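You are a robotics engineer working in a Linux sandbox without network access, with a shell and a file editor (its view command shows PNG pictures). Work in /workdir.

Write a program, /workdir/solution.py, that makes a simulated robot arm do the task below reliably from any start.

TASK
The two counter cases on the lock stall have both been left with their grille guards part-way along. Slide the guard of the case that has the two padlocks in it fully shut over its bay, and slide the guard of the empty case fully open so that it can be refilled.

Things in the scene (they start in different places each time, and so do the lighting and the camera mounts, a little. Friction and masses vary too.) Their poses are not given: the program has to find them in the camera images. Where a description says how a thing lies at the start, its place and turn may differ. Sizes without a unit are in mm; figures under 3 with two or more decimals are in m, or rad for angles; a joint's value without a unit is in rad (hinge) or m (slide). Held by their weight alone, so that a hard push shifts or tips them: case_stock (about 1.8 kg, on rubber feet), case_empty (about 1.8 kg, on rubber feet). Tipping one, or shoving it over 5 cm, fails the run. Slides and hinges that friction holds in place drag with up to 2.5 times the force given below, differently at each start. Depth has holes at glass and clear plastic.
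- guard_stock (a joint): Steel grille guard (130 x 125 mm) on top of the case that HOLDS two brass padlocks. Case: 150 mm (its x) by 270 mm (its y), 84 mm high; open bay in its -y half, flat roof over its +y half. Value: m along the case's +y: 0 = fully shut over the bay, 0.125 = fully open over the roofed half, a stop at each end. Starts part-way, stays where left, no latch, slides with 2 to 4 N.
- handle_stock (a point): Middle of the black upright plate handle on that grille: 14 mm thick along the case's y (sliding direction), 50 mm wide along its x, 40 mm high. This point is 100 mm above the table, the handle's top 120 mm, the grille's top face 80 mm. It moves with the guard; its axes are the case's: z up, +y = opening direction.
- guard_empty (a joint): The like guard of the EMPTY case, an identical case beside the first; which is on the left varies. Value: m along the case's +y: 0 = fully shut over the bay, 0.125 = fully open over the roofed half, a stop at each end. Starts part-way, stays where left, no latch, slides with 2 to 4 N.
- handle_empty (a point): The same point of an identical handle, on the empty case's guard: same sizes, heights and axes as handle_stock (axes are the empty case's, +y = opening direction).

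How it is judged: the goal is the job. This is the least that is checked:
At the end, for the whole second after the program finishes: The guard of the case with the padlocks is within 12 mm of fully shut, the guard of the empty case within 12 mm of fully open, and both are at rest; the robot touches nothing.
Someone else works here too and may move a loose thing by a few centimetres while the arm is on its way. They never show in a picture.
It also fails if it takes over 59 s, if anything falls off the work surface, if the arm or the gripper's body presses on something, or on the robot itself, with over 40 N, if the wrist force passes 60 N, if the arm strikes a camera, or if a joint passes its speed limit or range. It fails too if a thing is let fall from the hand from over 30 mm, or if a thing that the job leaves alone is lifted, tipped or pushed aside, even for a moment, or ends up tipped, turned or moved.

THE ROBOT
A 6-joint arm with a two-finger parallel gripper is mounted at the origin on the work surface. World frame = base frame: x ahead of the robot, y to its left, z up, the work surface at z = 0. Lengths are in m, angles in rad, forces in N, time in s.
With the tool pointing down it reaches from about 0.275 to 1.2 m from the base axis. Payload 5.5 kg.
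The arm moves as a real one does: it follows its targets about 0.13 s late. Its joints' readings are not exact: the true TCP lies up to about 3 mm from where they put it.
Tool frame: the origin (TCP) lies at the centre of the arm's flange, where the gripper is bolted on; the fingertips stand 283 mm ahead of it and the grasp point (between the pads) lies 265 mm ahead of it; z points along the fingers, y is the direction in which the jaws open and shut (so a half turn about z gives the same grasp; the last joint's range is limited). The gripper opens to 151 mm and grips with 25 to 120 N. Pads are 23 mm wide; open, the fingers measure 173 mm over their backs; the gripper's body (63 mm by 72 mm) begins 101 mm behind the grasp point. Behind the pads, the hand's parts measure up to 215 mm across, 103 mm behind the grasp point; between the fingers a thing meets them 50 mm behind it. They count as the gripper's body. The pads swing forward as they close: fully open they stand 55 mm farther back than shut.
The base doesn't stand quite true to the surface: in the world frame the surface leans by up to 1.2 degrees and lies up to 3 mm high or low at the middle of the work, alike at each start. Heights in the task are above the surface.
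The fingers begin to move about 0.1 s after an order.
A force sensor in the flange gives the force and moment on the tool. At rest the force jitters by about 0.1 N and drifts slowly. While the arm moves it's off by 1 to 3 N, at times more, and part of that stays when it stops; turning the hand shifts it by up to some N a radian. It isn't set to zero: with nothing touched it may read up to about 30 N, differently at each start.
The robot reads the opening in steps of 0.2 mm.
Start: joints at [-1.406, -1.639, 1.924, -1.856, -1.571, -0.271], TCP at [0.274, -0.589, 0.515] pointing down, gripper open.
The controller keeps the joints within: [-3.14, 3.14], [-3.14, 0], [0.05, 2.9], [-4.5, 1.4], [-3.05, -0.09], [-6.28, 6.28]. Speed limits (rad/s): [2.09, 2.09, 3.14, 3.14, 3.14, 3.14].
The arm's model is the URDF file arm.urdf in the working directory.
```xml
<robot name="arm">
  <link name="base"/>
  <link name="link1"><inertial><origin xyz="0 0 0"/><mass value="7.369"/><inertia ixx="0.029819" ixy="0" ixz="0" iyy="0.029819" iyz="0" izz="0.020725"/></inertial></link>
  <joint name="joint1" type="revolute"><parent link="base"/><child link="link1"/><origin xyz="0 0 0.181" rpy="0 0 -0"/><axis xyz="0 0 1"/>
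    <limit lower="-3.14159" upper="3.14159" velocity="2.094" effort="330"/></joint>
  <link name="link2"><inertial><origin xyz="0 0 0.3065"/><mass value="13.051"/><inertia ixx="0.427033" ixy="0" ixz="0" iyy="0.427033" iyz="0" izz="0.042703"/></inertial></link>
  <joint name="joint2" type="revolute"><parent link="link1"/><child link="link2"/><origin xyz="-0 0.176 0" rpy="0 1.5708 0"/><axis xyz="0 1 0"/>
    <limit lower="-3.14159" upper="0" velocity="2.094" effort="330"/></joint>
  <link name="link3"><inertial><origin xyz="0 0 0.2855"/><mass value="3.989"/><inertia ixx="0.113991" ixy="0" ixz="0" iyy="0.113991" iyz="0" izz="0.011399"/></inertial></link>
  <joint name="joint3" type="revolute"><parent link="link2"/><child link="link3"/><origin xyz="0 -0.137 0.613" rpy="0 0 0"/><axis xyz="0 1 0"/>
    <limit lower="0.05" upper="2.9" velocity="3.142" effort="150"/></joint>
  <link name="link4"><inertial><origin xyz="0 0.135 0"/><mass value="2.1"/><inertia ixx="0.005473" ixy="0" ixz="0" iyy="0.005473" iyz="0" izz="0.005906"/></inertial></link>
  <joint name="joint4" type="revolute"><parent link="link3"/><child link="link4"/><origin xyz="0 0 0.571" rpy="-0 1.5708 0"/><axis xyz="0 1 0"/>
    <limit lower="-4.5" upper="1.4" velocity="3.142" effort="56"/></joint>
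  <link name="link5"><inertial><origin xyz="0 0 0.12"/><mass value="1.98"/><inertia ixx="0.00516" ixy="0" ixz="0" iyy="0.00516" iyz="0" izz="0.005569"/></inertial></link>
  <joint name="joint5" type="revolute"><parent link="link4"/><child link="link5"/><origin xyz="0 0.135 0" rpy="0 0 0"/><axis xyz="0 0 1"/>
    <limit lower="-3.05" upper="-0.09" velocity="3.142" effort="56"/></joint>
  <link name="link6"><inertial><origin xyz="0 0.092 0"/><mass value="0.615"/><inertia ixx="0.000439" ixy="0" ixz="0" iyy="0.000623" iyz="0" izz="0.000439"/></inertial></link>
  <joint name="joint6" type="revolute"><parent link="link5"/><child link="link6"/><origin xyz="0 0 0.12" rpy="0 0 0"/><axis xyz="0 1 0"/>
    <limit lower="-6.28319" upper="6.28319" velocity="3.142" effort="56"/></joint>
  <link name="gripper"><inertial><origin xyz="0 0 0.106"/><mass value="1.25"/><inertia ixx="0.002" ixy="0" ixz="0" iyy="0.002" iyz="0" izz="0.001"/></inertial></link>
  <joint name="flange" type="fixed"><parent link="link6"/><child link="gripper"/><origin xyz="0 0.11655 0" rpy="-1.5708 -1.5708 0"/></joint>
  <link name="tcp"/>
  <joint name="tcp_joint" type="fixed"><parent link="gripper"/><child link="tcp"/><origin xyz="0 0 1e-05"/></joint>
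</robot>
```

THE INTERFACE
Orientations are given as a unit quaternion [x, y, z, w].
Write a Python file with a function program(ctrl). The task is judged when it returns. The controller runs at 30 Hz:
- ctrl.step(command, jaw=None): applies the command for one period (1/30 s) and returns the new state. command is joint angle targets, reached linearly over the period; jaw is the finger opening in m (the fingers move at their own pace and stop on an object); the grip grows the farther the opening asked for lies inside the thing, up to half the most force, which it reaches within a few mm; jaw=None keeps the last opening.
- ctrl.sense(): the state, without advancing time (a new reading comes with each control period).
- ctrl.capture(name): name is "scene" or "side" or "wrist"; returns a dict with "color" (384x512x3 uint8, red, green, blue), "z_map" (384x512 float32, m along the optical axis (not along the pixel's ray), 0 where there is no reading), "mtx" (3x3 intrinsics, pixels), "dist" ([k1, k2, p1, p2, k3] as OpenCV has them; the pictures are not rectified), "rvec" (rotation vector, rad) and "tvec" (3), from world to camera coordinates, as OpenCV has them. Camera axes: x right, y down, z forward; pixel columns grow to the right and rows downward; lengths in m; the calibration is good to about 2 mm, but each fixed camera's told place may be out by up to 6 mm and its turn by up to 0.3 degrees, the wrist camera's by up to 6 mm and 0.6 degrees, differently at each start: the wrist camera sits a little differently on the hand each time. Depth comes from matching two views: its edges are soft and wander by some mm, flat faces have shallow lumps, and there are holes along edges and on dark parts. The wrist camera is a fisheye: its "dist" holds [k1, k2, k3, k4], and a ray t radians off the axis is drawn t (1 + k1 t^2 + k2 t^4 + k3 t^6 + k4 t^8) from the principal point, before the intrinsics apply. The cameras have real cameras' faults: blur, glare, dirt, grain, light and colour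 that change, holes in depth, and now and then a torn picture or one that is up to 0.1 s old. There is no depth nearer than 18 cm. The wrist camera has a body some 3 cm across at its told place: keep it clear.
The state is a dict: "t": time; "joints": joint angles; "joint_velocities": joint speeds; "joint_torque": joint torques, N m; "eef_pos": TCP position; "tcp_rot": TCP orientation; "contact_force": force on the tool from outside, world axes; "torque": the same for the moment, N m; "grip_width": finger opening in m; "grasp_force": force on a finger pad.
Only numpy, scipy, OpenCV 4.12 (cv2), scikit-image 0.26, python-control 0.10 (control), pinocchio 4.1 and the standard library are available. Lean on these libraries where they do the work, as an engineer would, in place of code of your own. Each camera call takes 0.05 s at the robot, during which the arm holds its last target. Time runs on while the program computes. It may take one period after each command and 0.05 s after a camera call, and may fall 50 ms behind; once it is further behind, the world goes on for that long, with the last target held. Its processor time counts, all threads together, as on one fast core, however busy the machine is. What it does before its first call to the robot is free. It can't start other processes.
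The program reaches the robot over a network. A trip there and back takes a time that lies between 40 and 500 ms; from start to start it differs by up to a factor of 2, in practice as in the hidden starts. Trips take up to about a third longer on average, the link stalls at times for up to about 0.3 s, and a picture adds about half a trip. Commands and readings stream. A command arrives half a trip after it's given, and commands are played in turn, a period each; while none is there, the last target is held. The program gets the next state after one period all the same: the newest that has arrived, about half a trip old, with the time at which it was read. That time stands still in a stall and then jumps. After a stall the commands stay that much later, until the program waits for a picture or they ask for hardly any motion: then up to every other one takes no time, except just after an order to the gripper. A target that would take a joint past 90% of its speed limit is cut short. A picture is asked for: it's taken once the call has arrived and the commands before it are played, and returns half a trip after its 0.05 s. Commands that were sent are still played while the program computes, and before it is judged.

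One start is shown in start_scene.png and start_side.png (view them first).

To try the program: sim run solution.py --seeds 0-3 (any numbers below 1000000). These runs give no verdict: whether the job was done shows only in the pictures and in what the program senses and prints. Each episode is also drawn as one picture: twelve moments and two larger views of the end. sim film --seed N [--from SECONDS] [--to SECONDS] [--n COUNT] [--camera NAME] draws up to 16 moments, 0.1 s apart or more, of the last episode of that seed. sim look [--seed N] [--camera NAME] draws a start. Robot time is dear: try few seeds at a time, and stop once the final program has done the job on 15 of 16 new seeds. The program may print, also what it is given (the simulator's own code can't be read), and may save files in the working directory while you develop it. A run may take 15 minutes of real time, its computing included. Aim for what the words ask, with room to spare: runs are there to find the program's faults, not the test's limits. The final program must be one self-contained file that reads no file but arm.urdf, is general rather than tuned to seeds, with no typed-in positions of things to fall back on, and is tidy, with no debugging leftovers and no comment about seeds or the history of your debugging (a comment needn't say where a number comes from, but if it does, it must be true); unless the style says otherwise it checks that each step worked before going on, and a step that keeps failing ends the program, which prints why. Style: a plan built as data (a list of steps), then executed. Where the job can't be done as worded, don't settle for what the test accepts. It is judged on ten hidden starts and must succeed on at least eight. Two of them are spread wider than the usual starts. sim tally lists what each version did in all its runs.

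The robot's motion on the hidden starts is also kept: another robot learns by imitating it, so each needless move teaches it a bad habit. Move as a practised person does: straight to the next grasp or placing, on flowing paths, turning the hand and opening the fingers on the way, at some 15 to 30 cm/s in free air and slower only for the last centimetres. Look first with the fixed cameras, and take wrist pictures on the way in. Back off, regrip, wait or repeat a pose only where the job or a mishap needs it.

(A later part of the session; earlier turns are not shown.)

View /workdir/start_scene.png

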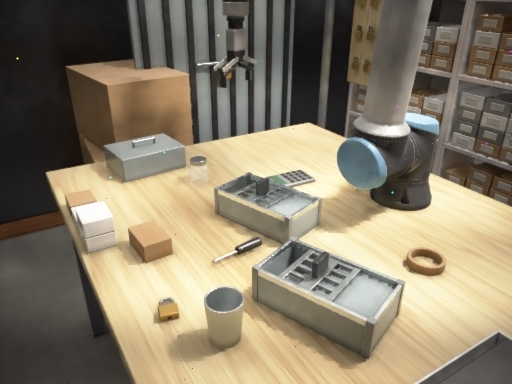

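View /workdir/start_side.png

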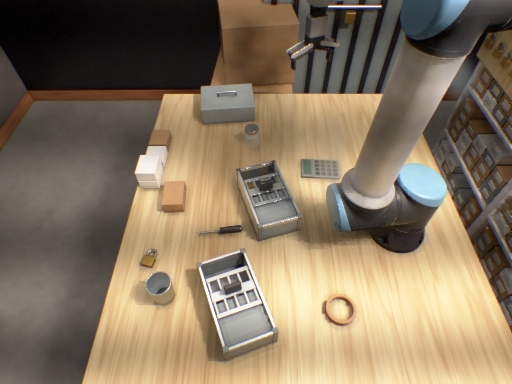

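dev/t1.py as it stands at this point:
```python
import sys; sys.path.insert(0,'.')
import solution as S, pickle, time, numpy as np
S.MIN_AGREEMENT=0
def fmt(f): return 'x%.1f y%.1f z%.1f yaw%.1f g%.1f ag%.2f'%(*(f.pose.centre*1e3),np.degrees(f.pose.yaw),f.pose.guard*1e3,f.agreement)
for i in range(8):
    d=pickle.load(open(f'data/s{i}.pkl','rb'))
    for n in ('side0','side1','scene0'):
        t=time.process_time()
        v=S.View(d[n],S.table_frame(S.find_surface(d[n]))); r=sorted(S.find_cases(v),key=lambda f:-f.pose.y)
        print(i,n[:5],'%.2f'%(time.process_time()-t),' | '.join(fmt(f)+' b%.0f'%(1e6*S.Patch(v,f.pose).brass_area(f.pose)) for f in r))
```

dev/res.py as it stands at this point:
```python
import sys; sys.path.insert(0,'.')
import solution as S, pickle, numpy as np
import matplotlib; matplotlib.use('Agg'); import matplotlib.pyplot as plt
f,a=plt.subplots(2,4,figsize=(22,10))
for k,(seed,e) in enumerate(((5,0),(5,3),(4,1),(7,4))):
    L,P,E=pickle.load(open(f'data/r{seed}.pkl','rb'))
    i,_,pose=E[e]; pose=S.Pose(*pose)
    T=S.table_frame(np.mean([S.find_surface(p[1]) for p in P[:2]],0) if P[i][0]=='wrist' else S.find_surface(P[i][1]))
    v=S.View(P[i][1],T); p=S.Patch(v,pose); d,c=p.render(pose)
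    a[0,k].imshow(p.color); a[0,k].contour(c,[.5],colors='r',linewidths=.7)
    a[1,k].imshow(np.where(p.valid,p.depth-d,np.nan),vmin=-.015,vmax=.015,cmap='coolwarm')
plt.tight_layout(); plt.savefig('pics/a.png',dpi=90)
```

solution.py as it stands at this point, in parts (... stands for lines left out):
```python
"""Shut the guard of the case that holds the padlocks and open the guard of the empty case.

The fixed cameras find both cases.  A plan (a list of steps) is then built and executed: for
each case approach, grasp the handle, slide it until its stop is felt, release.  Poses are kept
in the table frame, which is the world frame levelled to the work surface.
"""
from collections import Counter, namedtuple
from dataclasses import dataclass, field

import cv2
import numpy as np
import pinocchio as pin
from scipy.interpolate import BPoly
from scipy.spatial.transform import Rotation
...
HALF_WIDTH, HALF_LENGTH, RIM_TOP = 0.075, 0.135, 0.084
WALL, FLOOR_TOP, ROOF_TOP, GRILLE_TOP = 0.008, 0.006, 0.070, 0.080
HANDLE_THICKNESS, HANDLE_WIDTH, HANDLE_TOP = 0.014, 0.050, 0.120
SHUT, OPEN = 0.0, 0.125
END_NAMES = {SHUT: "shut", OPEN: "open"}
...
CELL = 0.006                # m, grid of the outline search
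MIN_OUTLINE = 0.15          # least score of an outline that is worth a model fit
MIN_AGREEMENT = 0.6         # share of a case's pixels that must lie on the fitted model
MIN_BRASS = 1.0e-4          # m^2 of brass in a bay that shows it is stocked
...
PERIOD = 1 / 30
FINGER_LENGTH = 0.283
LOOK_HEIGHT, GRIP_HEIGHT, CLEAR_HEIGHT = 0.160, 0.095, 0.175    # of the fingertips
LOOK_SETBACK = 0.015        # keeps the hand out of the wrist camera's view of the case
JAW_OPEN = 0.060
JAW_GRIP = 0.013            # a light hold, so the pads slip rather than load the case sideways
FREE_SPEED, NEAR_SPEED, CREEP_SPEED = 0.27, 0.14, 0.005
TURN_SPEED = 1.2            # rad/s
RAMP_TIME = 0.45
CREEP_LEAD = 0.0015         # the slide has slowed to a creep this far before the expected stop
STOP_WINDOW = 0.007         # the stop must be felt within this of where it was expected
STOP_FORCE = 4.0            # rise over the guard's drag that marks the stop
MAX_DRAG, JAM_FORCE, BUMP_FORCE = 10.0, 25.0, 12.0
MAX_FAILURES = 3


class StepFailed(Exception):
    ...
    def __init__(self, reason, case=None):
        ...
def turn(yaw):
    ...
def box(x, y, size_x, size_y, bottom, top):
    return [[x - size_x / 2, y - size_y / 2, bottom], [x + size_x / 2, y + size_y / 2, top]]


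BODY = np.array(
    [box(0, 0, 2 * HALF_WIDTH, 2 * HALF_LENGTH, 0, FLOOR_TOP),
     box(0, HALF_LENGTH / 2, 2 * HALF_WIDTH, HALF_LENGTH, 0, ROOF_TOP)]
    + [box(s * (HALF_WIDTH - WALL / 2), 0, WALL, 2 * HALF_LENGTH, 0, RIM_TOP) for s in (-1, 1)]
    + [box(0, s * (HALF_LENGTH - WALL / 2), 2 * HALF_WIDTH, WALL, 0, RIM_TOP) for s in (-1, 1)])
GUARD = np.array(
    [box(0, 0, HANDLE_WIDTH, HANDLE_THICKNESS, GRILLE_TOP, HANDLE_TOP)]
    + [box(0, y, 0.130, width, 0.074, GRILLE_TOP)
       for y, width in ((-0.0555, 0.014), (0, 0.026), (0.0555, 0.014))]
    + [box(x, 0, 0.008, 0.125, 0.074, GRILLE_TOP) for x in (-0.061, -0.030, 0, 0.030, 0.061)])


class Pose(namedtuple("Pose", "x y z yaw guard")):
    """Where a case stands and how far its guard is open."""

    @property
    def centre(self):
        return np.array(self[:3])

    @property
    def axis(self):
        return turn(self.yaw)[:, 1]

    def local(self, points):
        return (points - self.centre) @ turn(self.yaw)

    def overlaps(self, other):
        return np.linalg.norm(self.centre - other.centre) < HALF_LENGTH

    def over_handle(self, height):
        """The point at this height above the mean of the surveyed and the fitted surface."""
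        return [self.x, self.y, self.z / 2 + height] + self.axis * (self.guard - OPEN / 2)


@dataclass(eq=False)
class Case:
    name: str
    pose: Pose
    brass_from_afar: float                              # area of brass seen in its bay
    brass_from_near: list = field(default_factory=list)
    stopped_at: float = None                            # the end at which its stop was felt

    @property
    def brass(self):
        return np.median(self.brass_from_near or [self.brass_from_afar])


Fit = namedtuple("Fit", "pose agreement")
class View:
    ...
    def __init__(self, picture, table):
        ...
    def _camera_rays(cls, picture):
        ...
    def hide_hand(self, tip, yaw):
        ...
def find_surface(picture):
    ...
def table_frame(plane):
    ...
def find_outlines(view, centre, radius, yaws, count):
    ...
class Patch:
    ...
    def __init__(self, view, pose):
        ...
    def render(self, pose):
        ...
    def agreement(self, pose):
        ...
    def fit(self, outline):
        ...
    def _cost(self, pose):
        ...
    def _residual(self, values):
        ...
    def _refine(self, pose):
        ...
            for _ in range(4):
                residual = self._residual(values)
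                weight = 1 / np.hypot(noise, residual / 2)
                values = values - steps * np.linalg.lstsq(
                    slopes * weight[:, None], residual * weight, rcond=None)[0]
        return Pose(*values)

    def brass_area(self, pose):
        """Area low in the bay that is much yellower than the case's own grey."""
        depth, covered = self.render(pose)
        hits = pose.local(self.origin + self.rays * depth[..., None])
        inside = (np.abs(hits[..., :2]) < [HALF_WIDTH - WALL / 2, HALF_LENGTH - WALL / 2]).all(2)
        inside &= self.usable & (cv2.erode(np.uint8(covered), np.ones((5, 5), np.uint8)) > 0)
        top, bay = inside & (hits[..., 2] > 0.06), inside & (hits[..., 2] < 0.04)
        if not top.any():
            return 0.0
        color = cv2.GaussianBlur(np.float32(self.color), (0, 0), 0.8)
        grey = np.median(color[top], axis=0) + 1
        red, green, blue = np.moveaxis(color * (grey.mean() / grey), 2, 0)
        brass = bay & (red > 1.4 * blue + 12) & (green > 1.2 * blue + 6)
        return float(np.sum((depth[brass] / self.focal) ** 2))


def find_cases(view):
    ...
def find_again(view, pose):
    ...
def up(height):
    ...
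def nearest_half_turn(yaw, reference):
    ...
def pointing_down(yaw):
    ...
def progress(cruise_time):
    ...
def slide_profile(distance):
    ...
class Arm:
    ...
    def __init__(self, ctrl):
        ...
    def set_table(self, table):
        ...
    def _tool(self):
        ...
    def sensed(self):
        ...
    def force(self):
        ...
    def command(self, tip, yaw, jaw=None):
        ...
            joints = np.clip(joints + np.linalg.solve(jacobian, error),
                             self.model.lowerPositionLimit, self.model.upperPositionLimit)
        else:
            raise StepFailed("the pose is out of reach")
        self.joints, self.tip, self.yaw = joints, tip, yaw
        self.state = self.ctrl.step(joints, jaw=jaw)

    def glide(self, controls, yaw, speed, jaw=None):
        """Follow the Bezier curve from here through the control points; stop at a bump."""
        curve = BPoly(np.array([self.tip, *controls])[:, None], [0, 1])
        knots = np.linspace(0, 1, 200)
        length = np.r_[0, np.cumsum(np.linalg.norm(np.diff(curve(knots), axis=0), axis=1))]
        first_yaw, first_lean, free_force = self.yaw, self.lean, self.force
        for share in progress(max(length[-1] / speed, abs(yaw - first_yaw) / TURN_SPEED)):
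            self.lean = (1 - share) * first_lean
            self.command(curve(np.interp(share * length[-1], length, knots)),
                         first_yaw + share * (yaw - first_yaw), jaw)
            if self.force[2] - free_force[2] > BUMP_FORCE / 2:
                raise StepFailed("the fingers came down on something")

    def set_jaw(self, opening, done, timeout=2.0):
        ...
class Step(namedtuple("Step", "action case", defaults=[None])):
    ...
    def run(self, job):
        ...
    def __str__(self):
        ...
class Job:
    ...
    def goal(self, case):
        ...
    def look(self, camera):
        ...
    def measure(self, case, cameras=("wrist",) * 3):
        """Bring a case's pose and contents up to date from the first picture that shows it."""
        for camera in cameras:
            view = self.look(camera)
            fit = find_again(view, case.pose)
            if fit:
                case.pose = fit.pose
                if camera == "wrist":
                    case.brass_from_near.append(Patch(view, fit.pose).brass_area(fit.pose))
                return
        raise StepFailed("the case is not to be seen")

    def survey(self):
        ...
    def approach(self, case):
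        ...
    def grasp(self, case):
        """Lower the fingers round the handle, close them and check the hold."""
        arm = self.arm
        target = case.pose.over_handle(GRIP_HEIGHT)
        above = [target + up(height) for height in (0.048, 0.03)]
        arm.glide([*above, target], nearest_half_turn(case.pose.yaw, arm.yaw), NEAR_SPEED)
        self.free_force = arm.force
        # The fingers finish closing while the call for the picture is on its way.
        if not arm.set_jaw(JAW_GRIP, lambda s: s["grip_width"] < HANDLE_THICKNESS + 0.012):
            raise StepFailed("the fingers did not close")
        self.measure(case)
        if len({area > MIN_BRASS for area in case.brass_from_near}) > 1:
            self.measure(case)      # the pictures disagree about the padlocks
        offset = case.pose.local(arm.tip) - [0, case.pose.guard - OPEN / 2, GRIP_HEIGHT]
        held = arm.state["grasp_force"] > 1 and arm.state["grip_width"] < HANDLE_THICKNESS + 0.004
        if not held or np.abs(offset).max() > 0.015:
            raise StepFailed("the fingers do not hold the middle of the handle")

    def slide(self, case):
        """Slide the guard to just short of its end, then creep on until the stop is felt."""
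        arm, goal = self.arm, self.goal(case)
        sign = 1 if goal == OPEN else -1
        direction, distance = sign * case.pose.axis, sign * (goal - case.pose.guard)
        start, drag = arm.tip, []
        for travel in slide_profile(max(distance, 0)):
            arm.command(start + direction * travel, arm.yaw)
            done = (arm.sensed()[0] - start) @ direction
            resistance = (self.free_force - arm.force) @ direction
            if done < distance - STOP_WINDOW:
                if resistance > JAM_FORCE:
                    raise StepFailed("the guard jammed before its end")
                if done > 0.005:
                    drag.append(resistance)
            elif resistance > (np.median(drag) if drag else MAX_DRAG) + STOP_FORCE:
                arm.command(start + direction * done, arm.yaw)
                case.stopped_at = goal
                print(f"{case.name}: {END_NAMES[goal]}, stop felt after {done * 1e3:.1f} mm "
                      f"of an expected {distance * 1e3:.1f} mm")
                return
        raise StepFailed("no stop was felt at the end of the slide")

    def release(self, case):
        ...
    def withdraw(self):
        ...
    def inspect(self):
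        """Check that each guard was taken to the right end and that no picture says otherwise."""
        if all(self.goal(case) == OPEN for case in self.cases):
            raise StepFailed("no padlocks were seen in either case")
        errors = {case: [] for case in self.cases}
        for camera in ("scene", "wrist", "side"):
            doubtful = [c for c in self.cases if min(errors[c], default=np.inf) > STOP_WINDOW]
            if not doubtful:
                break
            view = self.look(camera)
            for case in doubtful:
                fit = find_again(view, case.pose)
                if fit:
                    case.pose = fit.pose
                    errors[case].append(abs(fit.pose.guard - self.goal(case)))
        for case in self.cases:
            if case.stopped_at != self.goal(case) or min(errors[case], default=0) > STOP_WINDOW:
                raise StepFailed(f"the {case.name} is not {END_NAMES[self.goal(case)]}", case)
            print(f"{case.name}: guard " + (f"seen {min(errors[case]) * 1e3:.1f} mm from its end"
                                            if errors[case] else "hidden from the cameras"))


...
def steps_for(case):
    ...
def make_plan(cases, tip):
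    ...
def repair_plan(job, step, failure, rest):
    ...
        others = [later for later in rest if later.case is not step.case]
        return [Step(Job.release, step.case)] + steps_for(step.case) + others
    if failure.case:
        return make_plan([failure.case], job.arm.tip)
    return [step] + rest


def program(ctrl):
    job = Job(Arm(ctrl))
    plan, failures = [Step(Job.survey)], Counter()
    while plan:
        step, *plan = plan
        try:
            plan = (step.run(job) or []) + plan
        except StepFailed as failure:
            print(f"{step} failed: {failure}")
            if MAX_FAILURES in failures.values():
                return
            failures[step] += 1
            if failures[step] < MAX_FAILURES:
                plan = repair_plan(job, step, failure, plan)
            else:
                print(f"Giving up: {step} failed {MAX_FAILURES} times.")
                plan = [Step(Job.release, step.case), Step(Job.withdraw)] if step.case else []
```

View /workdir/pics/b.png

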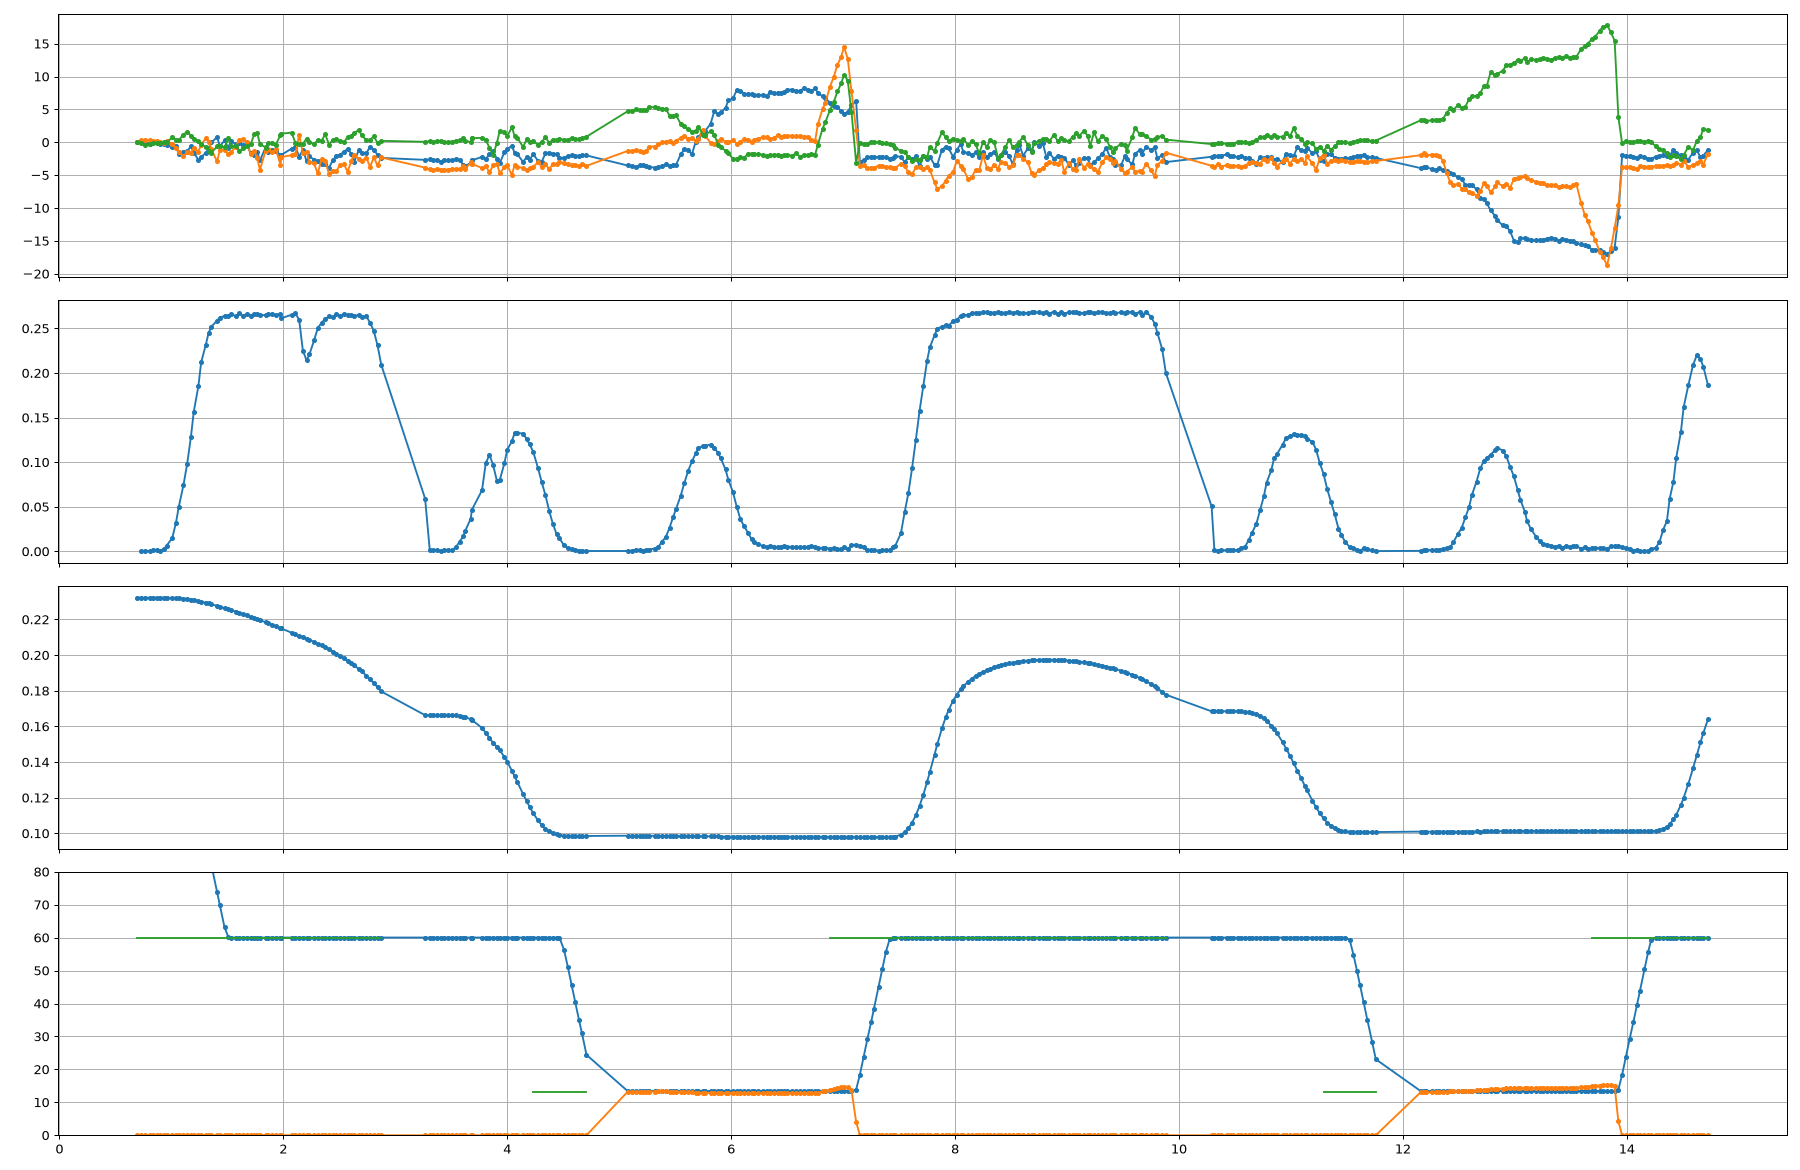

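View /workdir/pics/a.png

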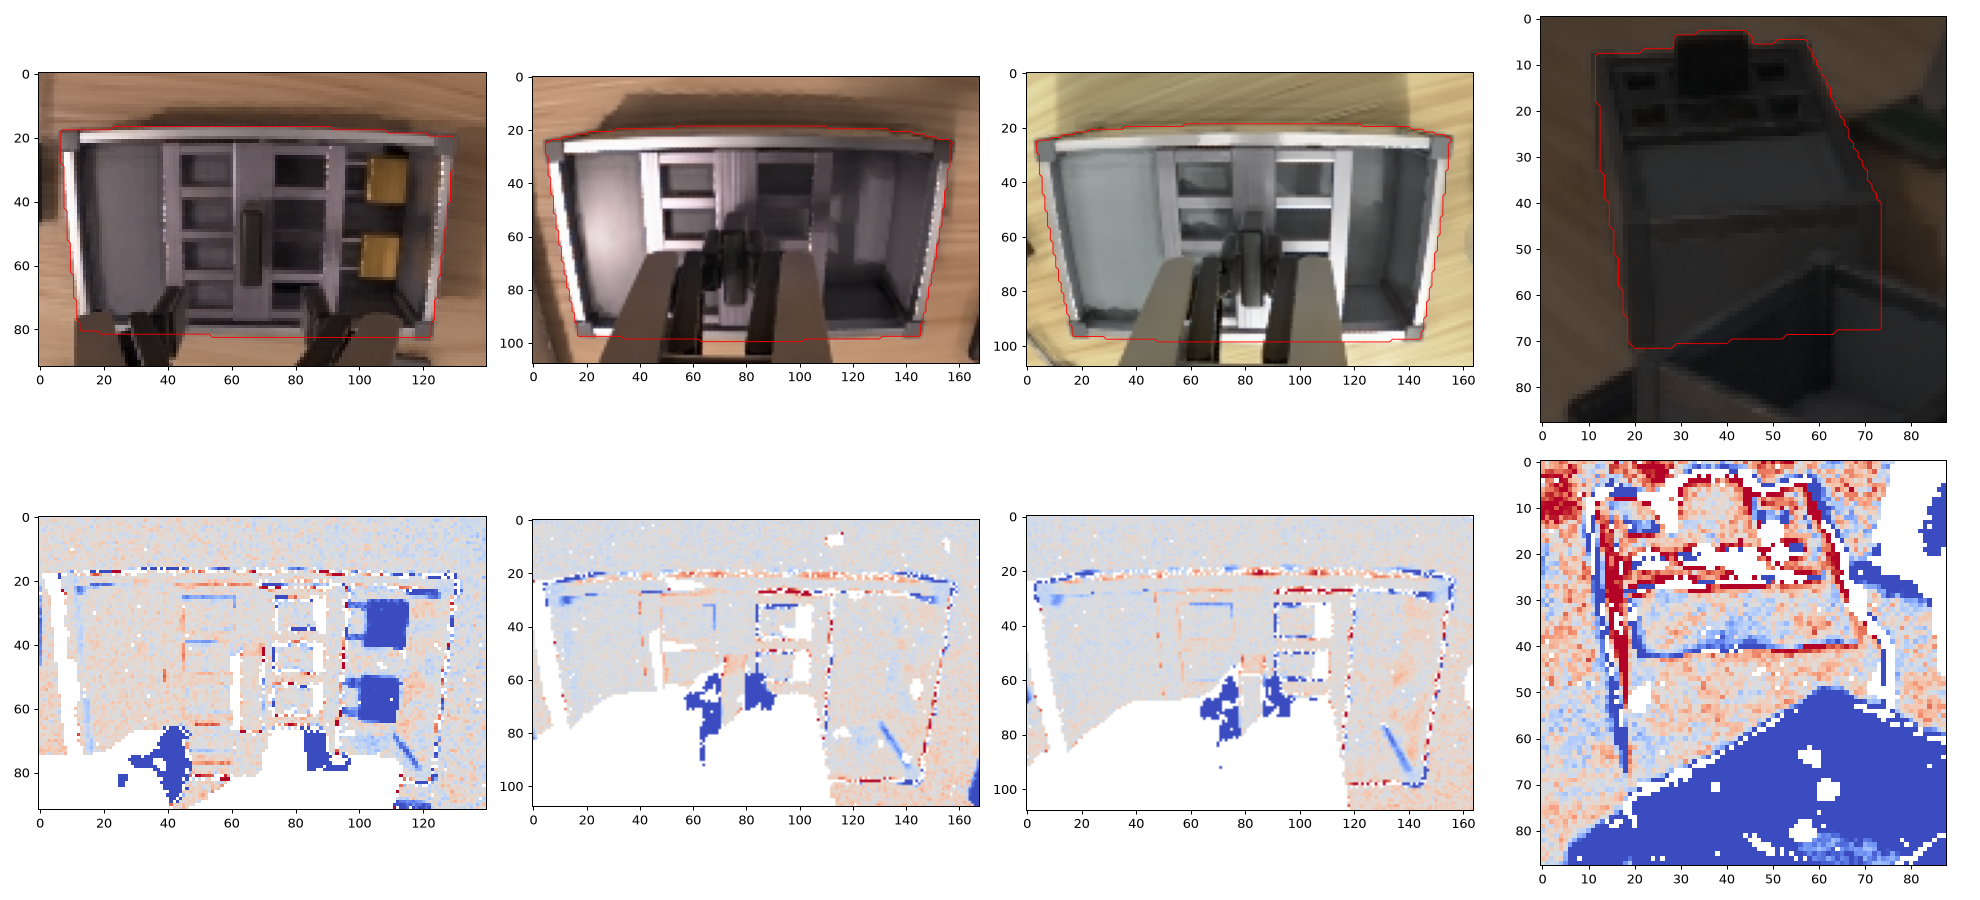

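```bash
cd /workdir; python - <<'E'
s=open('solution.py').read()
def rep(a,b):
    global s
    assert s.count(a)==1,a
    s=s.replace(a,b)
rep('''        """Area low in the bay that is much yellower than the case's own grey."""''',
'''        """Area low in the bay that is much yellower than the case or stands proud of its floor."""''')
rep('''        return float(np.sum((depth[brass] / self.focal) ** 2))
''','''        relief = self.points[..., 2] - pose.z - FLOOR_TOP
        raised = bay & self.valid & (hits[..., 2] < FLOOR_TOP + 0.001) & (np.abs(relief - 0.02) < 0.011)
        raised = cv2.morphologyEx(np.uint8(raised), cv2.MORPH_OPEN, np.ones((5, 5), np.uint8)) > 0
        return float(np.sum((depth[brass | raised] / self.focal) ** 2))
'''.replace("raised = bay & self.valid & (hits[..., 2] < FLOOR_TOP + 0.001) & (np.abs(relief - 0.02) < 0.011)","floor = inside & self.valid & (hits[..., 2] < FLOOR_TOP + 0.001)\n        raised = floor & (relief > 0.009) & (relief < 0.03)"))
s=s.replace('brass_area','stock_area').replace('brass_from','stock_from').replace('.brass','.stock').replace('def brass(','def stock(').replace('MIN_BRASS','MIN_STOCK')
rep('MIN_STOCK = 1.0e-4          # m^2 of brass in a bay that shows it is stocked',
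'''MIN_STOCK = 2.0e-4          # m^2 of padlock in a bay that shows it is stocked
SAME_PLACE, SAME_YAW = 0.02, 0.04   # m, rad: how far two cameras may differ on an unmoved case''')
a=s.index('    stock_from_afar: float'); b=s.index('    @property\n    def stock')
s=s[:a]+'''    stock_from_afar: float                              # area of padlock seen in its bay
    stock_from_near: list = field(default_factory=list)
    stopped_at: float = None                            # the end that its guard was slid to

    def update_from_near(self, pose, stock):
        """Take in a wrist measurement; an unmoved case keeps the fixed camera's truer heading."""
        moved = np.linalg.norm(pose.centre[:2] - self.pose.centre[:2]) > SAME_PLACE
        turned = np.linalg.norm(pose.axis - self.pose.axis) > SAME_YAW
        self.pose = pose if moved or turned else pose._replace(yaw=self.pose.yaw)
        self.stock_from_near.append(stock)

'''+s[b:]
rep('''            if fit:
                case.pose = fit.pose
                if camera == "wrist":
                    case.stock_from_near.append(Patch(view, fit.pose).stock_area(fit.pose))
                return
''','''            if not fit:
                continue
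            if camera == "wrist":
                case.update_from_near(fit.pose, Patch(view, fit.pose).stock_area(fit.pose))
            else:
                case.pose = fit.pose
            return
''')
rep('''speed, jaw=None):
        """Follow the Bezier curve from here through the control points; stop at a bump."""''','''speed, jaw, arrival_jaw=None):
        """Follow the Bezier curve from here along the control points; stop at a bump.

        The fingers are ordered to arrival_jaw, if given, over the last millimetres.
        """''')
rep('''            self.command(curve(np.interp(share * length[-1], length, knots)),
                         first_yaw + share * (yaw - first_yaw), jaw)
            if self.force[2] - free_force[2] > BUMP_FORCE / 2:''','''            if arrival_jaw is not None and (1 - share) * length[-1] < 0.005:
                jaw = arrival_jaw
            self.command(curve(np.interp(share * length[-1], length, knots)),
                         first_yaw + share * (yaw - first_yaw), jaw)
            if self.force[2] - free_force[2] > BUMP_FORCE:''')
rep('''        arm.glide([*above, target], nearest_half_turn(case.pose.yaw, arm.yaw), NEAR_SPEED)
''','''        yaw = nearest_half_turn(case.pose.yaw, arm.yaw)
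        arm.glide([*above, target], yaw, NEAR_SPEED, JAW_OPEN, arrival_jaw=JAW_GRIP)
''')
rep('''                case.stopped_at = goal
                print(''','''                print(''')
rep('''                return
        raise StepFailed("no stop was felt at the end of the slide")
''','''                break
        else:
            self.measure(case)
            if abs(case.pose.guard - goal) > STOP_WINDOW / 2:
                raise StepFailed("the guard is neither felt nor seen to be at its end")
            print(f"{case.name}: {END_NAMES[goal]}, stop seen but not felt")
        case.stopped_at = goal
''')
rep('CREEP_LEAD = 0.0015 ','CREEP_LEAD = 0.001  ')
s=s[:s.index('def program(ctrl)')]+'''def execute(job, plan):
    """Work through the plan, repairing it after a failure; a step that keeps failing ends it."""
    failures = Counter()
    while plan:
        step, *plan = plan
        try:
            plan = (step.run(job) or []) + plan
        except StepFailed as failure:
            print(f"{step} failed: {failure}")
            failures[step] += 1
            if failures[step] == MAX_FAILURES:
                print(f"Giving up: {step} failed {MAX_FAILURES} times.")
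                if step.case:
                    with suppress(StepFailed):
                        job.release(step.case)
                        job.withdraw()
                return
            plan = repair_plan(job, step, failure, plan)


def program(ctrl):
    execute(Job(Arm(ctrl)), [Step(Job.survey)])
'''
rep('from dataclasses','from contextlib import suppress\nfrom dataclasses')
open('solution.py','w').write(s)
E
sed -i 's/brass_area/stock_area/g' dev/wrap.py dev/t1.py
python dev/t1.py | grep -o ' b[0-9]*' | paste - - - - - -
cat > dev/t2.py <<'E'
import sys; sys.path.insert(0,'.')
import solution as S, pickle, numpy as np
rng=np.random.default_rng(0)
for seed in range(3,8):
    L,P,E=pickle.load(open(f'data/r{seed}.pkl','rb')); out=[]
    T=S.table_frame(np.mean([S.find_surface(p[1]) for p in P[:2]],0))
    for i,_,pose in E[:4]:
        pose=S.Pose(*pose); r=[]
        for k in (1,.15):
            pic=dict(P[i][1]); pic['color']=np.uint8(np.clip(pic['color']*k+rng.normal(0,4,(384,512,3)),0,255))
            r.append(round(1e6*S.Patch(S.View(pic,T),pose).stock_area(pose)))
        out.append(r)
    print(seed,out)
E
python dev/t2.py
# fault injection: wrong survey poses (as if the cases had been moved), and one missed grasp
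cat > dev/inject.py <<'E'

_mp=make_plan; _n=[0]
def make_plan(cases,tip):
    if not _n[0]:
        _n[0]=1; rng=np.random.default_rng(int(cases[0].pose.x*1e5))
        for c in cases:
            a=rng.uniform(0,6.28); p=c.pose
            c.pose=p._replace(x=p.x+.05*np.cos(a),y=p.y+.05*np.sin(a),yaw=p.yaw+rng.uniform(-.2,.2)); print('inject',np.round(np.array(c.pose)-p,3))
    return _mp(cases,tip)
_g=Job.grasp; _k=[0]
def grasp(self,case):
    _k[0]+=1
    if _k[0]==2: case.pose=case.pose._replace(x=case.pose.x+.042)
    return _g(self,case)
Job.grasp=grasp
E
cat solution.py dev/inject.py dev/wrap.py > dev/inj.py; sim run dev/inj.py --seeds 0-1
```

```text
 b2004	 b0	 b2039	 b0	 b57	 b0
 b0	 b109	 b0	 b145	 b0	 b0
 b2756	 b0	 b2721	 b0	 b149	 b0
 b0	 b17	 b0	 b34	 b0	 b0
 b4087	 b0	 b3496	 b0	 b163	 b0
 b0	 b78	 b0	 b78	 b0	 b0
 b237	 b0	 b273	 b0	 b0	 b0
 b0	 b830	 b0	 b814	 b0	 b0
3 [[2717, 2638], [2478, 2383], [0, 0], [0, 0]]
4 [[0, 0], [0, 0], [2978, 2446], [2736, 2554]]
5 [[2970, 2612], [2819, 2473], [0, 0], [0, 0]]
6 [[0, 0], [0, 0], [2524, 2385], [2522, 2522]]
7 [[2538, 2454], [2422, 2354], [0, 0], [0, 0]]
seed 0: ran (19.89 s, 0.68 s of it while the program computed)
  peaks (forces smoothed over 0.04 s; joint_speed as a share of its limit): {'wrist_N': 17.12, 'joint_speed': 0.2}
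  printed:
      survey x651.7 y-253.3 z0.2 yaw-17.3 g58.1 ag0.89 | x517.1 y115.1 z-0.1 yaw-23.3 g66.5 ag0.86
         brass 0
         brass 2112
    inject [-0.003 -0.05   0.    -0.09   0.   ]
    inject [-0.047  0.016  0.     0.058  0.   ]
      t3.23 wrist x654.6 y-258.6 z4.9 yaw-18.0 g56.4 ag0.93 cpu0.11
         brass 0
      t4.92 wrist x653.8 y-258.6 z4.2 yaw-18.0 g56.2 ag0.94 cpu0.13
         brass 0
    right case: open, stop felt after 69.3 mm of an expected 68.8 mm
      t9.58 wrist x519.6 y112.9 z2.9 yaw-24.1 g65.7 ag0.89 cpu0.11
         brass 2786
      t11.72 wrist x519.4 y113.5 z2.1 yaw-24.0 g73.9 ag0.88 cpu0.11
         brass 2080
    grasp (left case) failed: the fingers do not hold the middle of the handle
      t13.42 wrist x520.1 y113.7 z2.8 yaw-24.1 g72.8 ag0.88 cpu0.08
         brass 2834
      t14.92 wrist x519.7 y112.9 z2.6 yaw-24.2 g73.0 ag0.86 cpu0.10
         brass 2561
    left case: shut, stop felt after 74.5 mm of an expected 73.0 mm
      t18.39 scene x654.8 y-260.1 z0.3 yaw-17.2 g125.9 ag0.91 cpu0.07
      t18.39 scene x518.1 y108.6 z-0.2 yaw-23.0 g0.8 ag0.90 cpu0.11
    right case: guard seen 0.9 mm from its end
    left case: guard seen 0.8 mm from its end
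    LOG data/run_1799214981651706358.pkl
seed 1: ran (19.73 s, 0.7 s of it while the program computed)
  peaks (forces smoothed over 0.04 s; joint_speed as a share of its limit): {'wrist_N': 29.61, 'joint_speed': 0.23}
  printed:
      survey x627.3 y302.6 z-0.3 yaw0.4 g52.3 ag0.88 | x458.6 y-323.5 z-0.1 yaw6.4 g59.8 ag0.86
         brass 0
         brass 145
    inject [ 0.031 -0.039  0.    -0.141  0.   ]
    inject [ 0.045  0.023  0.    -0.077  0.   ]
      t2.67 wrist x458.9 y-320.2 z4.0 yaw5.3 g60.4 ag0.84 cpu0.11
         brass 2715
      t4.43 wrist x457.8 y-320.6 z4.2 yaw5.3 g64.1 ag0.88 cpu0.12
         brass 2643
    right case: shut, stop felt after 65.4 mm of an expected 64.1 mm
      t10.22 wrist x629.4 y308.8 z3.5 yaw-0.4 g53.1 ag0.95 cpu0.10
         brass 0
      t11.85 wrist x629.0 y308.4 z3.6 yaw-0.5 g53.3 ag0.96 cpu0.11
         brass 0
    grasp (left case) failed: the fingers do not hold the middle of the handle
      t13.57 wrist x629.3 y308.2 z3.7 yaw-0.5 g52.9 ag0.96 cpu0.07
         brass 0
      t15.05 wrist x629.1 y308.2 z3.8 yaw-0.5 g57.3 ag0.95 cpu0.12
         brass 0
    left case: open, stop felt after 67.8 mm of an expected 67.7 mm
      t18.22 scene x465.1 y-322.4 z-0.4 yaw6.2 g1.0 ag0.88 cpu0.06
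      t18.22 scene x632.7 y304.3 z0.1 yaw0.5 g124.8 ag0.97 cpu0.14
    right case: guard seen 1.0 mm from its end
    left case: guard seen 0.2 mm from its end
    LOG data/run_1799214980378992414.pkl
seed 0 drawn, picture: /workdir/pics/film_15_0.png
seed 1 drawn, picture: /workdir/pics/film_15_1.png
2 run
```

```bash
cd /workdir; awk 'length>100{print FILENAME": "FNR" "length}' solution.py; python -m pyflakes solution.py 2>&1 | head; sed -n '1,125p;275,440p' solution.py
```

```text
"""Shut the guard of the case that holds the padlocks and open the guard of the empty case.

The fixed cameras find both cases.  A plan (a list of steps) is then built and executed: for
each case approach, grasp the handle, slide it until its stop is felt, release.  Poses are kept
in the table frame, which is the world frame levelled to the work surface.
"""
from collections import Counter, namedtuple
from contextlib import suppress
from dataclasses import dataclass, field

import cv2
import numpy as np
import pinocchio as pin
from scipy.interpolate import BPoly
from scipy.spatial.transform import Rotation

# The cases (m).
HALF_WIDTH, HALF_LENGTH, RIM_TOP = 0.075, 0.135, 0.084
WALL, FLOOR_TOP, ROOF_TOP, GRILLE_TOP = 0.008, 0.006, 0.070, 0.080
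HANDLE_THICKNESS, HANDLE_WIDTH, HANDLE_TOP = 0.014, 0.050, 0.120
SHUT, OPEN = 0.0, 0.125
END_NAMES = {SHUT: "shut", OPEN: "open"}

# Vision.
CELL = 0.006                # m, grid of the outline search
MIN_OUTLINE = 0.15          # least score of an outline that is worth a model fit
MIN_AGREEMENT = 0.6         # share of a case's pixels that must lie on the fitted model
MIN_STOCK = 2.0e-4          # m^2 of padlock in a bay that shows it is stocked
SAME_PLACE, SAME_YAW = 0.02, 0.04   # m, rad: how far two cameras may differ on an unmoved case

# Hand and motion (m, s, N).
PERIOD = 1 / 30
FINGER_LENGTH = 0.283
LOOK_HEIGHT, GRIP_HEIGHT, CLEAR_HEIGHT = 0.160, 0.095, 0.175    # of the fingertips
LOOK_SETBACK = 0.015        # keeps the hand out of the wrist camera's view of the case
JAW_OPEN = 0.060
JAW_GRIP = 0.013            # a light hold, so the pads slip rather than load the case sideways
FREE_SPEED, NEAR_SPEED, CREEP_SPEED = 0.27, 0.14, 0.005
TURN_SPEED = 1.2            # rad/s
RAMP_TIME = 0.45
CREEP_LEAD = 0.001          # the slide has slowed to a creep this far before the expected stop
STOP_WINDOW = 0.007         # the stop must be felt within this of where it was expected
STOP_FORCE = 4.0            # rise over the guard's drag that marks the stop
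MAX_DRAG, JAM_FORCE, BUMP_FORCE = 10.0, 25.0, 12.0
MAX_FAILURES = 3


class StepFailed(Exception):
    """A step's check did not pass; it may name a case that has to be done again."""

    def __init__(self, reason, case=None):
        super().__init__(reason)
        self.case = case


def turn(yaw):
    return pin.rpy.rpyToMatrix(0.0, 0.0, float(yaw))


# ------------------------------------------------------------------------------- case model

def box(x, y, size_x, size_y, bottom, top):
    return [[x - size_x / 2, y - size_y / 2, bottom], [x + size_x / 2, y + size_y / 2, top]]


BODY = np.array(
    [box(0, 0, 2 * HALF_WIDTH, 2 * HALF_LENGTH, 0, FLOOR_TOP),
     box(0, HALF_LENGTH / 2, 2 * HALF_WIDTH, HALF_LENGTH, 0, ROOF_TOP)]
    + [box(s * (HALF_WIDTH - WALL / 2), 0, WALL, 2 * HALF_LENGTH, 0, RIM_TOP) for s in (-1, 1)]
    + [box(0, s * (HALF_LENGTH - WALL / 2), 2 * HALF_WIDTH, WALL, 0, RIM_TOP) for s in (-1, 1)])
GUARD = np.array(
    [box(0, 0, HANDLE_WIDTH, HANDLE_THICKNESS, GRILLE_TOP, HANDLE_TOP)]
    + [box(0, y, 0.130, width, 0.074, GRILLE_TOP)
       for y, width in ((-0.0555, 0.014), (0, 0.026), (0.0555, 0.014))]
    + [box(x, 0, 0.008, 0.125, 0.074, GRILLE_TOP) for x in (-0.061, -0.030, 0, 0.030, 0.061)])


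class Pose(namedtuple("Pose", "x y z yaw guard")):
    """Where a case stands and how far its guard is open."""

    @property
    def centre(self):
        return np.array(self[:3])

    @property
    def axis(self):
        return turn(self.yaw)[:, 1]

    def local(self, points):
        return (points - self.centre) @ turn(self.yaw)

    def overlaps(self, other):
        return np.linalg.norm(self.centre - other.centre) < HALF_LENGTH

    def over_handle(self, height):
        """The point at this height above the mean of the surveyed and the fitted surface."""
        return [self.x, self.y, self.z / 2 + height] + self.axis * (self.guard - OPEN / 2)


@dataclass(eq=False)
class Case:
    name: str
    pose: Pose
    stock_from_afar: float                              # area of padlock seen in its bay
    stock_from_near: list = field(default_factory=list)
    stopped_at: float = None                            # the end that its guard was slid to

    def update_from_near(self, pose, stock):
        """Take in a wrist measurement; an unmoved case keeps the fixed camera's truer heading."""
        moved = np.linalg.norm(pose.centre[:2] - self.pose.centre[:2]) > SAME_PLACE
        turned = np.linalg.norm(pose.axis - self.pose.axis) > SAME_YAW
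        self.pose = pose if moved or turned else pose._replace(yaw=self.pose.yaw)
        self.stock_from_near.append(stock)

    @property
    def stock(self):
        return np.median(self.stock_from_near or [self.stock_from_afar])


Fit = namedtuple("Fit", "pose agreement")


# ----------------------------------------------------------------------------------- vision

class View:
                weight = 1 / np.hypot(noise, residual / 2)
                values = values - steps * np.linalg.lstsq(
                    slopes * weight[:, None], residual * weight, rcond=None)[0]
        return Pose(*values)

    def stock_area(self, pose):
        """Area low in the bay that is much yellower than the case or stands proud of its floor."""
        depth, covered = self.render(pose)
        hits = pose.local(self.origin + self.rays * depth[..., None])
        inside = (np.abs(hits[..., :2]) < [HALF_WIDTH - WALL / 2, HALF_LENGTH - WALL / 2]).all(2)
        inside &= self.usable & (cv2.erode(np.uint8(covered), np.ones((5, 5), np.uint8)) > 0)
        top, bay = inside & (hits[..., 2] > 0.06), inside & (hits[..., 2] < 0.04)
        if not top.any():
            return 0.0
        color = cv2.GaussianBlur(np.float32(self.color), (0, 0), 0.8)
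        grey = np.median(color[top], axis=0) + 1
        red, green, blue = np.moveaxis(color * (grey.mean() / grey), 2, 0)
        brass = bay & (red > 1.4 * blue + 12) & (green > 1.2 * blue + 6)
        relief = self.points[..., 2] - pose.z - FLOOR_TOP
        floor = inside & self.valid & (hits[..., 2] < FLOOR_TOP + 0.001)
        raised = floor & (relief > 0.009) & (relief < 0.03)
        raised = cv2.morphologyEx(np.uint8(raised), cv2.MORPH_OPEN, np.ones((5, 5), np.uint8)) > 0
        return float(np.sum((depth[brass | raised] / self.focal) ** 2))


def find_cases(view):
    """Every case in a fixed camera's view, the most convincing first."""
    outlines = find_outlines(view, np.zeros(2), 1.1, np.radians(np.arange(-90, 90, 6)), 3)
    fits = [Patch(view, outline).fit(outline) for outline in outlines]
    return sorted((f for f in fits if f.agreement > MIN_AGREEMENT), key=lambda f: -f.agreement)


def find_again(view, pose):
    """The case last seen at this pose, even if it has been moved since; None if not in view."""
    yaws = pose.yaw + np.radians(np.arange(-24, 25, 4))
    for outline in find_outlines(view, pose.centre[:2], 0.24, yaws, 2):
        fit = Patch(view, outline).fit(outline)
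        if fit.agreement > MIN_AGREEMENT and fit.pose.overlaps(pose):
            return fit
    return None


# ----------------------------------------------------------------------------------- motion

def up(height):
    return np.array([0, 0, height])


def nearest_half_turn(yaw, reference):
    return reference + (yaw - reference + np.pi / 2) % np.pi - np.pi / 2


def pointing_down(yaw):
    return turn(yaw) @ np.diag([1.0, -1.0, -1.0])


def progress(cruise_time):
    """Share of a move that is done after each period: steady speed between smooth ramps."""
    speed = np.convolve(np.ones(int(cruise_time / PERIOD) + 1),
                        np.hanning(round(RAMP_TIME / PERIOD) + 2)[1:-1])
    return np.cumsum(speed) / speed.sum()


def slide_profile(distance):
    """Travel after each period: a quick move that runs out into a creep past the distance."""
    shares, creep = progress(distance / NEAR_SPEED), CREEP_SPEED * PERIOD
    quick = max(distance - CREEP_LEAD - creep * len(shares), 0)
    ticks = np.arange((distance + STOP_WINDOW - quick) / creep)
    return quick * np.interp(ticks, np.arange(len(shares)), shares) + creep * (ticks + 1)


class Arm:
    """Moves the fingertips in the table frame, with the hand square to the table."""

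    def __init__(self, ctrl):
        self.model = pin.buildModelFromUrdf("arm.urdf")
        self.data = self.model.createData()
        self.tcp = self.model.getFrameId("tcp")
        self.ctrl = ctrl
        self.state = ctrl.sense()
        self.joints = np.array(self.state["joints"])
        self.set_table(pin.SE3.Identity())

    def set_table(self, table):
        self.table = table
        self.tip, self.yaw = self.sensed()
        self.lean = pin.log3(self._tool().rotation @ pointing_down(self.yaw).T)

    def _tool(self):
        rotation = Rotation.from_quat(self.state["tcp_rot"]).as_matrix()
        return self.table.actInv(pin.SE3(rotation, np.array(self.state["eef_pos"])))

    def sensed(self):
        """Measured fingertip position and heading of the tool's x axis."""
        tool = self._tool()
        return (tool.act(np.array([0, 0, FINGER_LENGTH])),
                np.arctan2(tool.rotation[1, 0], tool.rotation[0, 0]))

    @property
    def force(self):
        return self.table.rotation.T @ self.state["contact_force"]

    def command(self, tip, yaw, jaw=None):
        rotation = pin.exp3(self.lean) @ pointing_down(yaw)
        goal = self.table * pin.SE3(rotation, tip - FINGER_LENGTH * rotation[:, 2])
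        joints = self.joints
        for _ in range(10):
            jacobian = pin.computeFrameJacobian(self.model, self.data, joints, self.tcp)
            pin.framesForwardKinematics(self.model, self.data, joints)
            error = pin.log6(self.data.oMf[self.tcp].actInv(goal)).vector
            if np.linalg.norm(error) < 1e-6:
                break
            joints = np.clip(joints + np.linalg.solve(jacobian, error),
                             self.model.lowerPositionLimit, self.model.upperPositionLimit)
        else:
            raise StepFailed("the pose is out of reach")
        self.joints, self.tip, self.yaw = joints, tip, yaw
        self.state = self.ctrl.step(joints, jaw=jaw)

    def glide(self, controls, yaw, speed, jaw, arrival_jaw=None):
        """Follow the Bezier curve from here along the control points; stop at a bump.

        The fingers are ordered to arrival_jaw, if given, over the last millimetres.
        """
        curve = BPoly(np.array([self.tip, *controls])[:, None], [0, 1])
        knots = np.linspace(0, 1, 200)
        length = np.r_[0, np.cumsum(np.linalg.norm(np.diff(curve(knots), axis=0), axis=1))]
        first_yaw, first_lean, free_force = self.yaw, self.lean, self.force
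        for share in progress(max(length[-1] / speed, abs(yaw - first_yaw) / TURN_SPEED)):
            self.lean = (1 - share) * first_lean
            if arrival_jaw is not None and (1 - share) * length[-1] < 0.005:
                jaw = arrival_jaw
            self.command(curve(np.interp(share * length[-1], length, knots)),
                         first_yaw + share * (yaw - first_yaw), jaw)
            if self.force[2] - free_force[2] > BUMP_FORCE:
                raise StepFailed("the fingers came down on something")

    def set_jaw(self, opening, done, timeout=2.0):
        """Hold still while the fingers move; true once done(state) holds."""
        for _ in range(int(timeout / PERIOD)):
            self.command(self.tip, self.yaw, opening)
            if done(self.state):
                return True
        return False


# ------------------------------------------------------------------------------------ steps

class Step(namedtuple("Step", "action case", defaults=[None])):
    """One entry of the plan: a method of Job and the case that it works on, if any."""

    def run(self, job):
        return self.action(job, self.case) if self.case else self.action(job)

    def __str__(self):
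        return self.action.__name__ + (f" ({self.case.name})" if self.case else "")


@dataclass
class Job:
    """What is known about the stall, and the steps that work on it.

    A step raises StepFailed if its check fails, and may return further steps to do next.
    """
    arm: Arm
    cases: list = field(default_factory=list)
```

```bash
cd /workdir; python - <<'E'
s=open('solution.py').read()
a='''        moved = np.linalg.norm(pose.centre[:2] - self.pose.centre[:2]) > SAME_PLACE
        turned = np.linalg.norm(pose.axis - self.pose.axis) > SAME_YAW
        self.pose = pose if moved or turned else pose._replace(yaw=self.pose.yaw)
'''
b='''        shift = np.linalg.norm(pose.centre[:2] - self.pose.centre[:2])
        if shift > SAME_PLACE or np.linalg.norm(pose.axis - self.pose.axis) > SAME_YAW:
            print(f"{self.name}: moved or turned since last seen, now {shift * 1e3:.0f} mm away")
            self.pose = pose
        else:
            self.pose = pose._replace(yaw=self.pose.yaw)
'''
assert a in s; s=s.replace(a,b)
a='''        start, drag = arm.tip, []
'''
assert a in s; s=s.replace(a,'''        print(f"{case.name}: {case.stock * 1e4:.0f} cm^2 of padlock in its bay")
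'''+a)
open('solution.py','w').write(s)
E
sim run solution.py --seeds 100-107
```

```text
seed 100: ran (15.62 s, 0.46 s of it while the program computed)
  peaks (forces smoothed over 0.04 s; joint_speed as a share of its limit): {'wrist_N': 11.26, 'joint_speed': 0.27}
  printed:
    right case: 0 cm^2 of padlock in its bay
    right case: open, stop felt after 50.8 mm of an expected 50.0 mm
    left case: 26 cm^2 of padlock in its bay
    left case: shut, stop felt after 65.4 mm of an expected 64.3 mm
    right case: guard seen 0.4 mm from its end
    left case: guard seen 1.3 mm from its end
seed 101: ran (15.38 s, 0.49 s of it while the program computed)
  peaks (forces smoothed over 0.04 s; joint_speed as a share of its limit): {'wrist_N': 18.69, 'joint_speed': 0.21}
  printed:
    right case: 32 cm^2 of padlock in its bay
    right case: shut, stop felt after 58.4 mm of an expected 57.4 mm
    left case: 0 cm^2 of padlock in its bay
    left case: open, stop felt after 54.3 mm of an expected 54.1 mm
    right case: guard seen 1.5 mm from its end
    left case: guard seen 0.2 mm from its end
seed 102: ran (15.75 s, 0.68 s of it while the program computed)
  peaks (forces smoothed over 0.04 s; joint_speed as a share of its limit): {'wrist_N': 21.98, 'joint_speed': 0.24}
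  printed:
    right case: 0 cm^2 of padlock in its bay
    right case: open, stop felt after 57.5 mm of an expected 57.0 mm
    left case: 27 cm^2 of padlock in its bay
    left case: shut, stop felt after 51.8 mm of an expected 50.7 mm
    right case: guard seen 0.9 mm from its end
    left case: guard seen 0.9 mm from its end
seed 103: ran (14.68 s, 0.55 s of it while the program computed)
  peaks (forces smoothed over 0.04 s; joint_speed as a share of its limit): {'wrist_N': 28.33, 'joint_speed': 0.26}
  printed:
    right case: 24 cm^2 of padlock in its bay
    right case: shut, stop felt after 43.8 mm of an expected 42.9 mm
    left case: 0 cm^2 of padlock in its bay
    left case: open, stop felt after 46.7 mm of an expected 45.7 mm
    right case: guard seen 1.5 mm from its end
    left case: guard seen 0.1 mm from its end
seed 104: ran (15.76 s, 0.67 s of it while the program computed)
  peaks (forces smoothed over 0.04 s; joint_speed as a share of its limit): {'wrist_N': 12.36, 'joint_speed': 0.31}
  printed:
    right case: 0 cm^2 of padlock in its bay
    right case: open, stop seen but not felt
    left case: 24 cm^2 of padlock in its bay
    left case: shut, stop felt after 56.7 mm of an expected 55.7 mm
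    right case: guard seen 1.0 mm from its end
    left case: guard seen 0.7 mm from its end
seed 105: ran (16.39 s, 0.55 s of it while the program computed)
  peaks (forces smoothed over 0.04 s; joint_speed as a share of its limit): {'wrist_N': 21.72, 'joint_speed': 0.25}
  printed:
    right case: 0 cm^2 of padlock in its bay
    right case: open, stop felt after 61.2 mm of an expected 61.1 mm
    left case: 29 cm^2 of padlock in its bay
    left case: shut, stop felt after 60.2 mm of an expected 59.5 mm
    right case: guard seen 0.0 mm from its end
    left case: guard seen 0.1 mm from its end
seed 106: ran (15.5 s, 0.67 s of it while the program computed)
  peaks (forces smoothed over 0.04 s; joint_speed as a share of its limit): {'wrist_N': 19.66, 'joint_speed': 0.22}
  printed:
    right case: 28 cm^2 of padlock in its bay
    right case: shut, stop felt after 61.6 mm of an expected 60.1 mm
    left case: 0 cm^2 of padlock in its bay
    left case: open, stop felt after 59.3 mm of an expected 59.2 mm
    right case: guard seen 0.7 mm from its end
    left case: guard seen 0.2 mm from its end
seed 107: ran (15.06 s, 0.5 s of it while the program computed)
  peaks (forces smoothed over 0.04 s; joint_speed as a share of its limit): {'wrist_N': 18.73, 'joint_speed': 0.28}
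  printed:
    right case: 0 cm^2 of padlock in its bay
    right case: open, stop felt after 77.8 mm of an expected 76.7 mm
    left case: 27 cm^2 of padlock in its bay
    left case: shut, stop felt after 57.5 mm of an expected 56.4 mm
    right case: guard seen 3.3 mm from its end
    left case: guard seen 0.0 mm from its end
seed 100 drawn, picture: /workdir/pics/film_23_100.png
seed 101 drawn, picture: /workdir/pics/film_23_101.png
seed 102 drawn, picture: /workdir/pics/film_23_102.png
seed 103 drawn, picture: /workdir/pics/film_23_103.png
seed 104 drawn, picture: /workdir/pics/film_23_104.png
seed 105 drawn, picture: /workdir/pics/film_23_105.png
seed 106 drawn, picture: /workdir/pics/film_23_106.png
seed 107 drawn, picture: /workdir/pics/film_23_107.png
8 run
```

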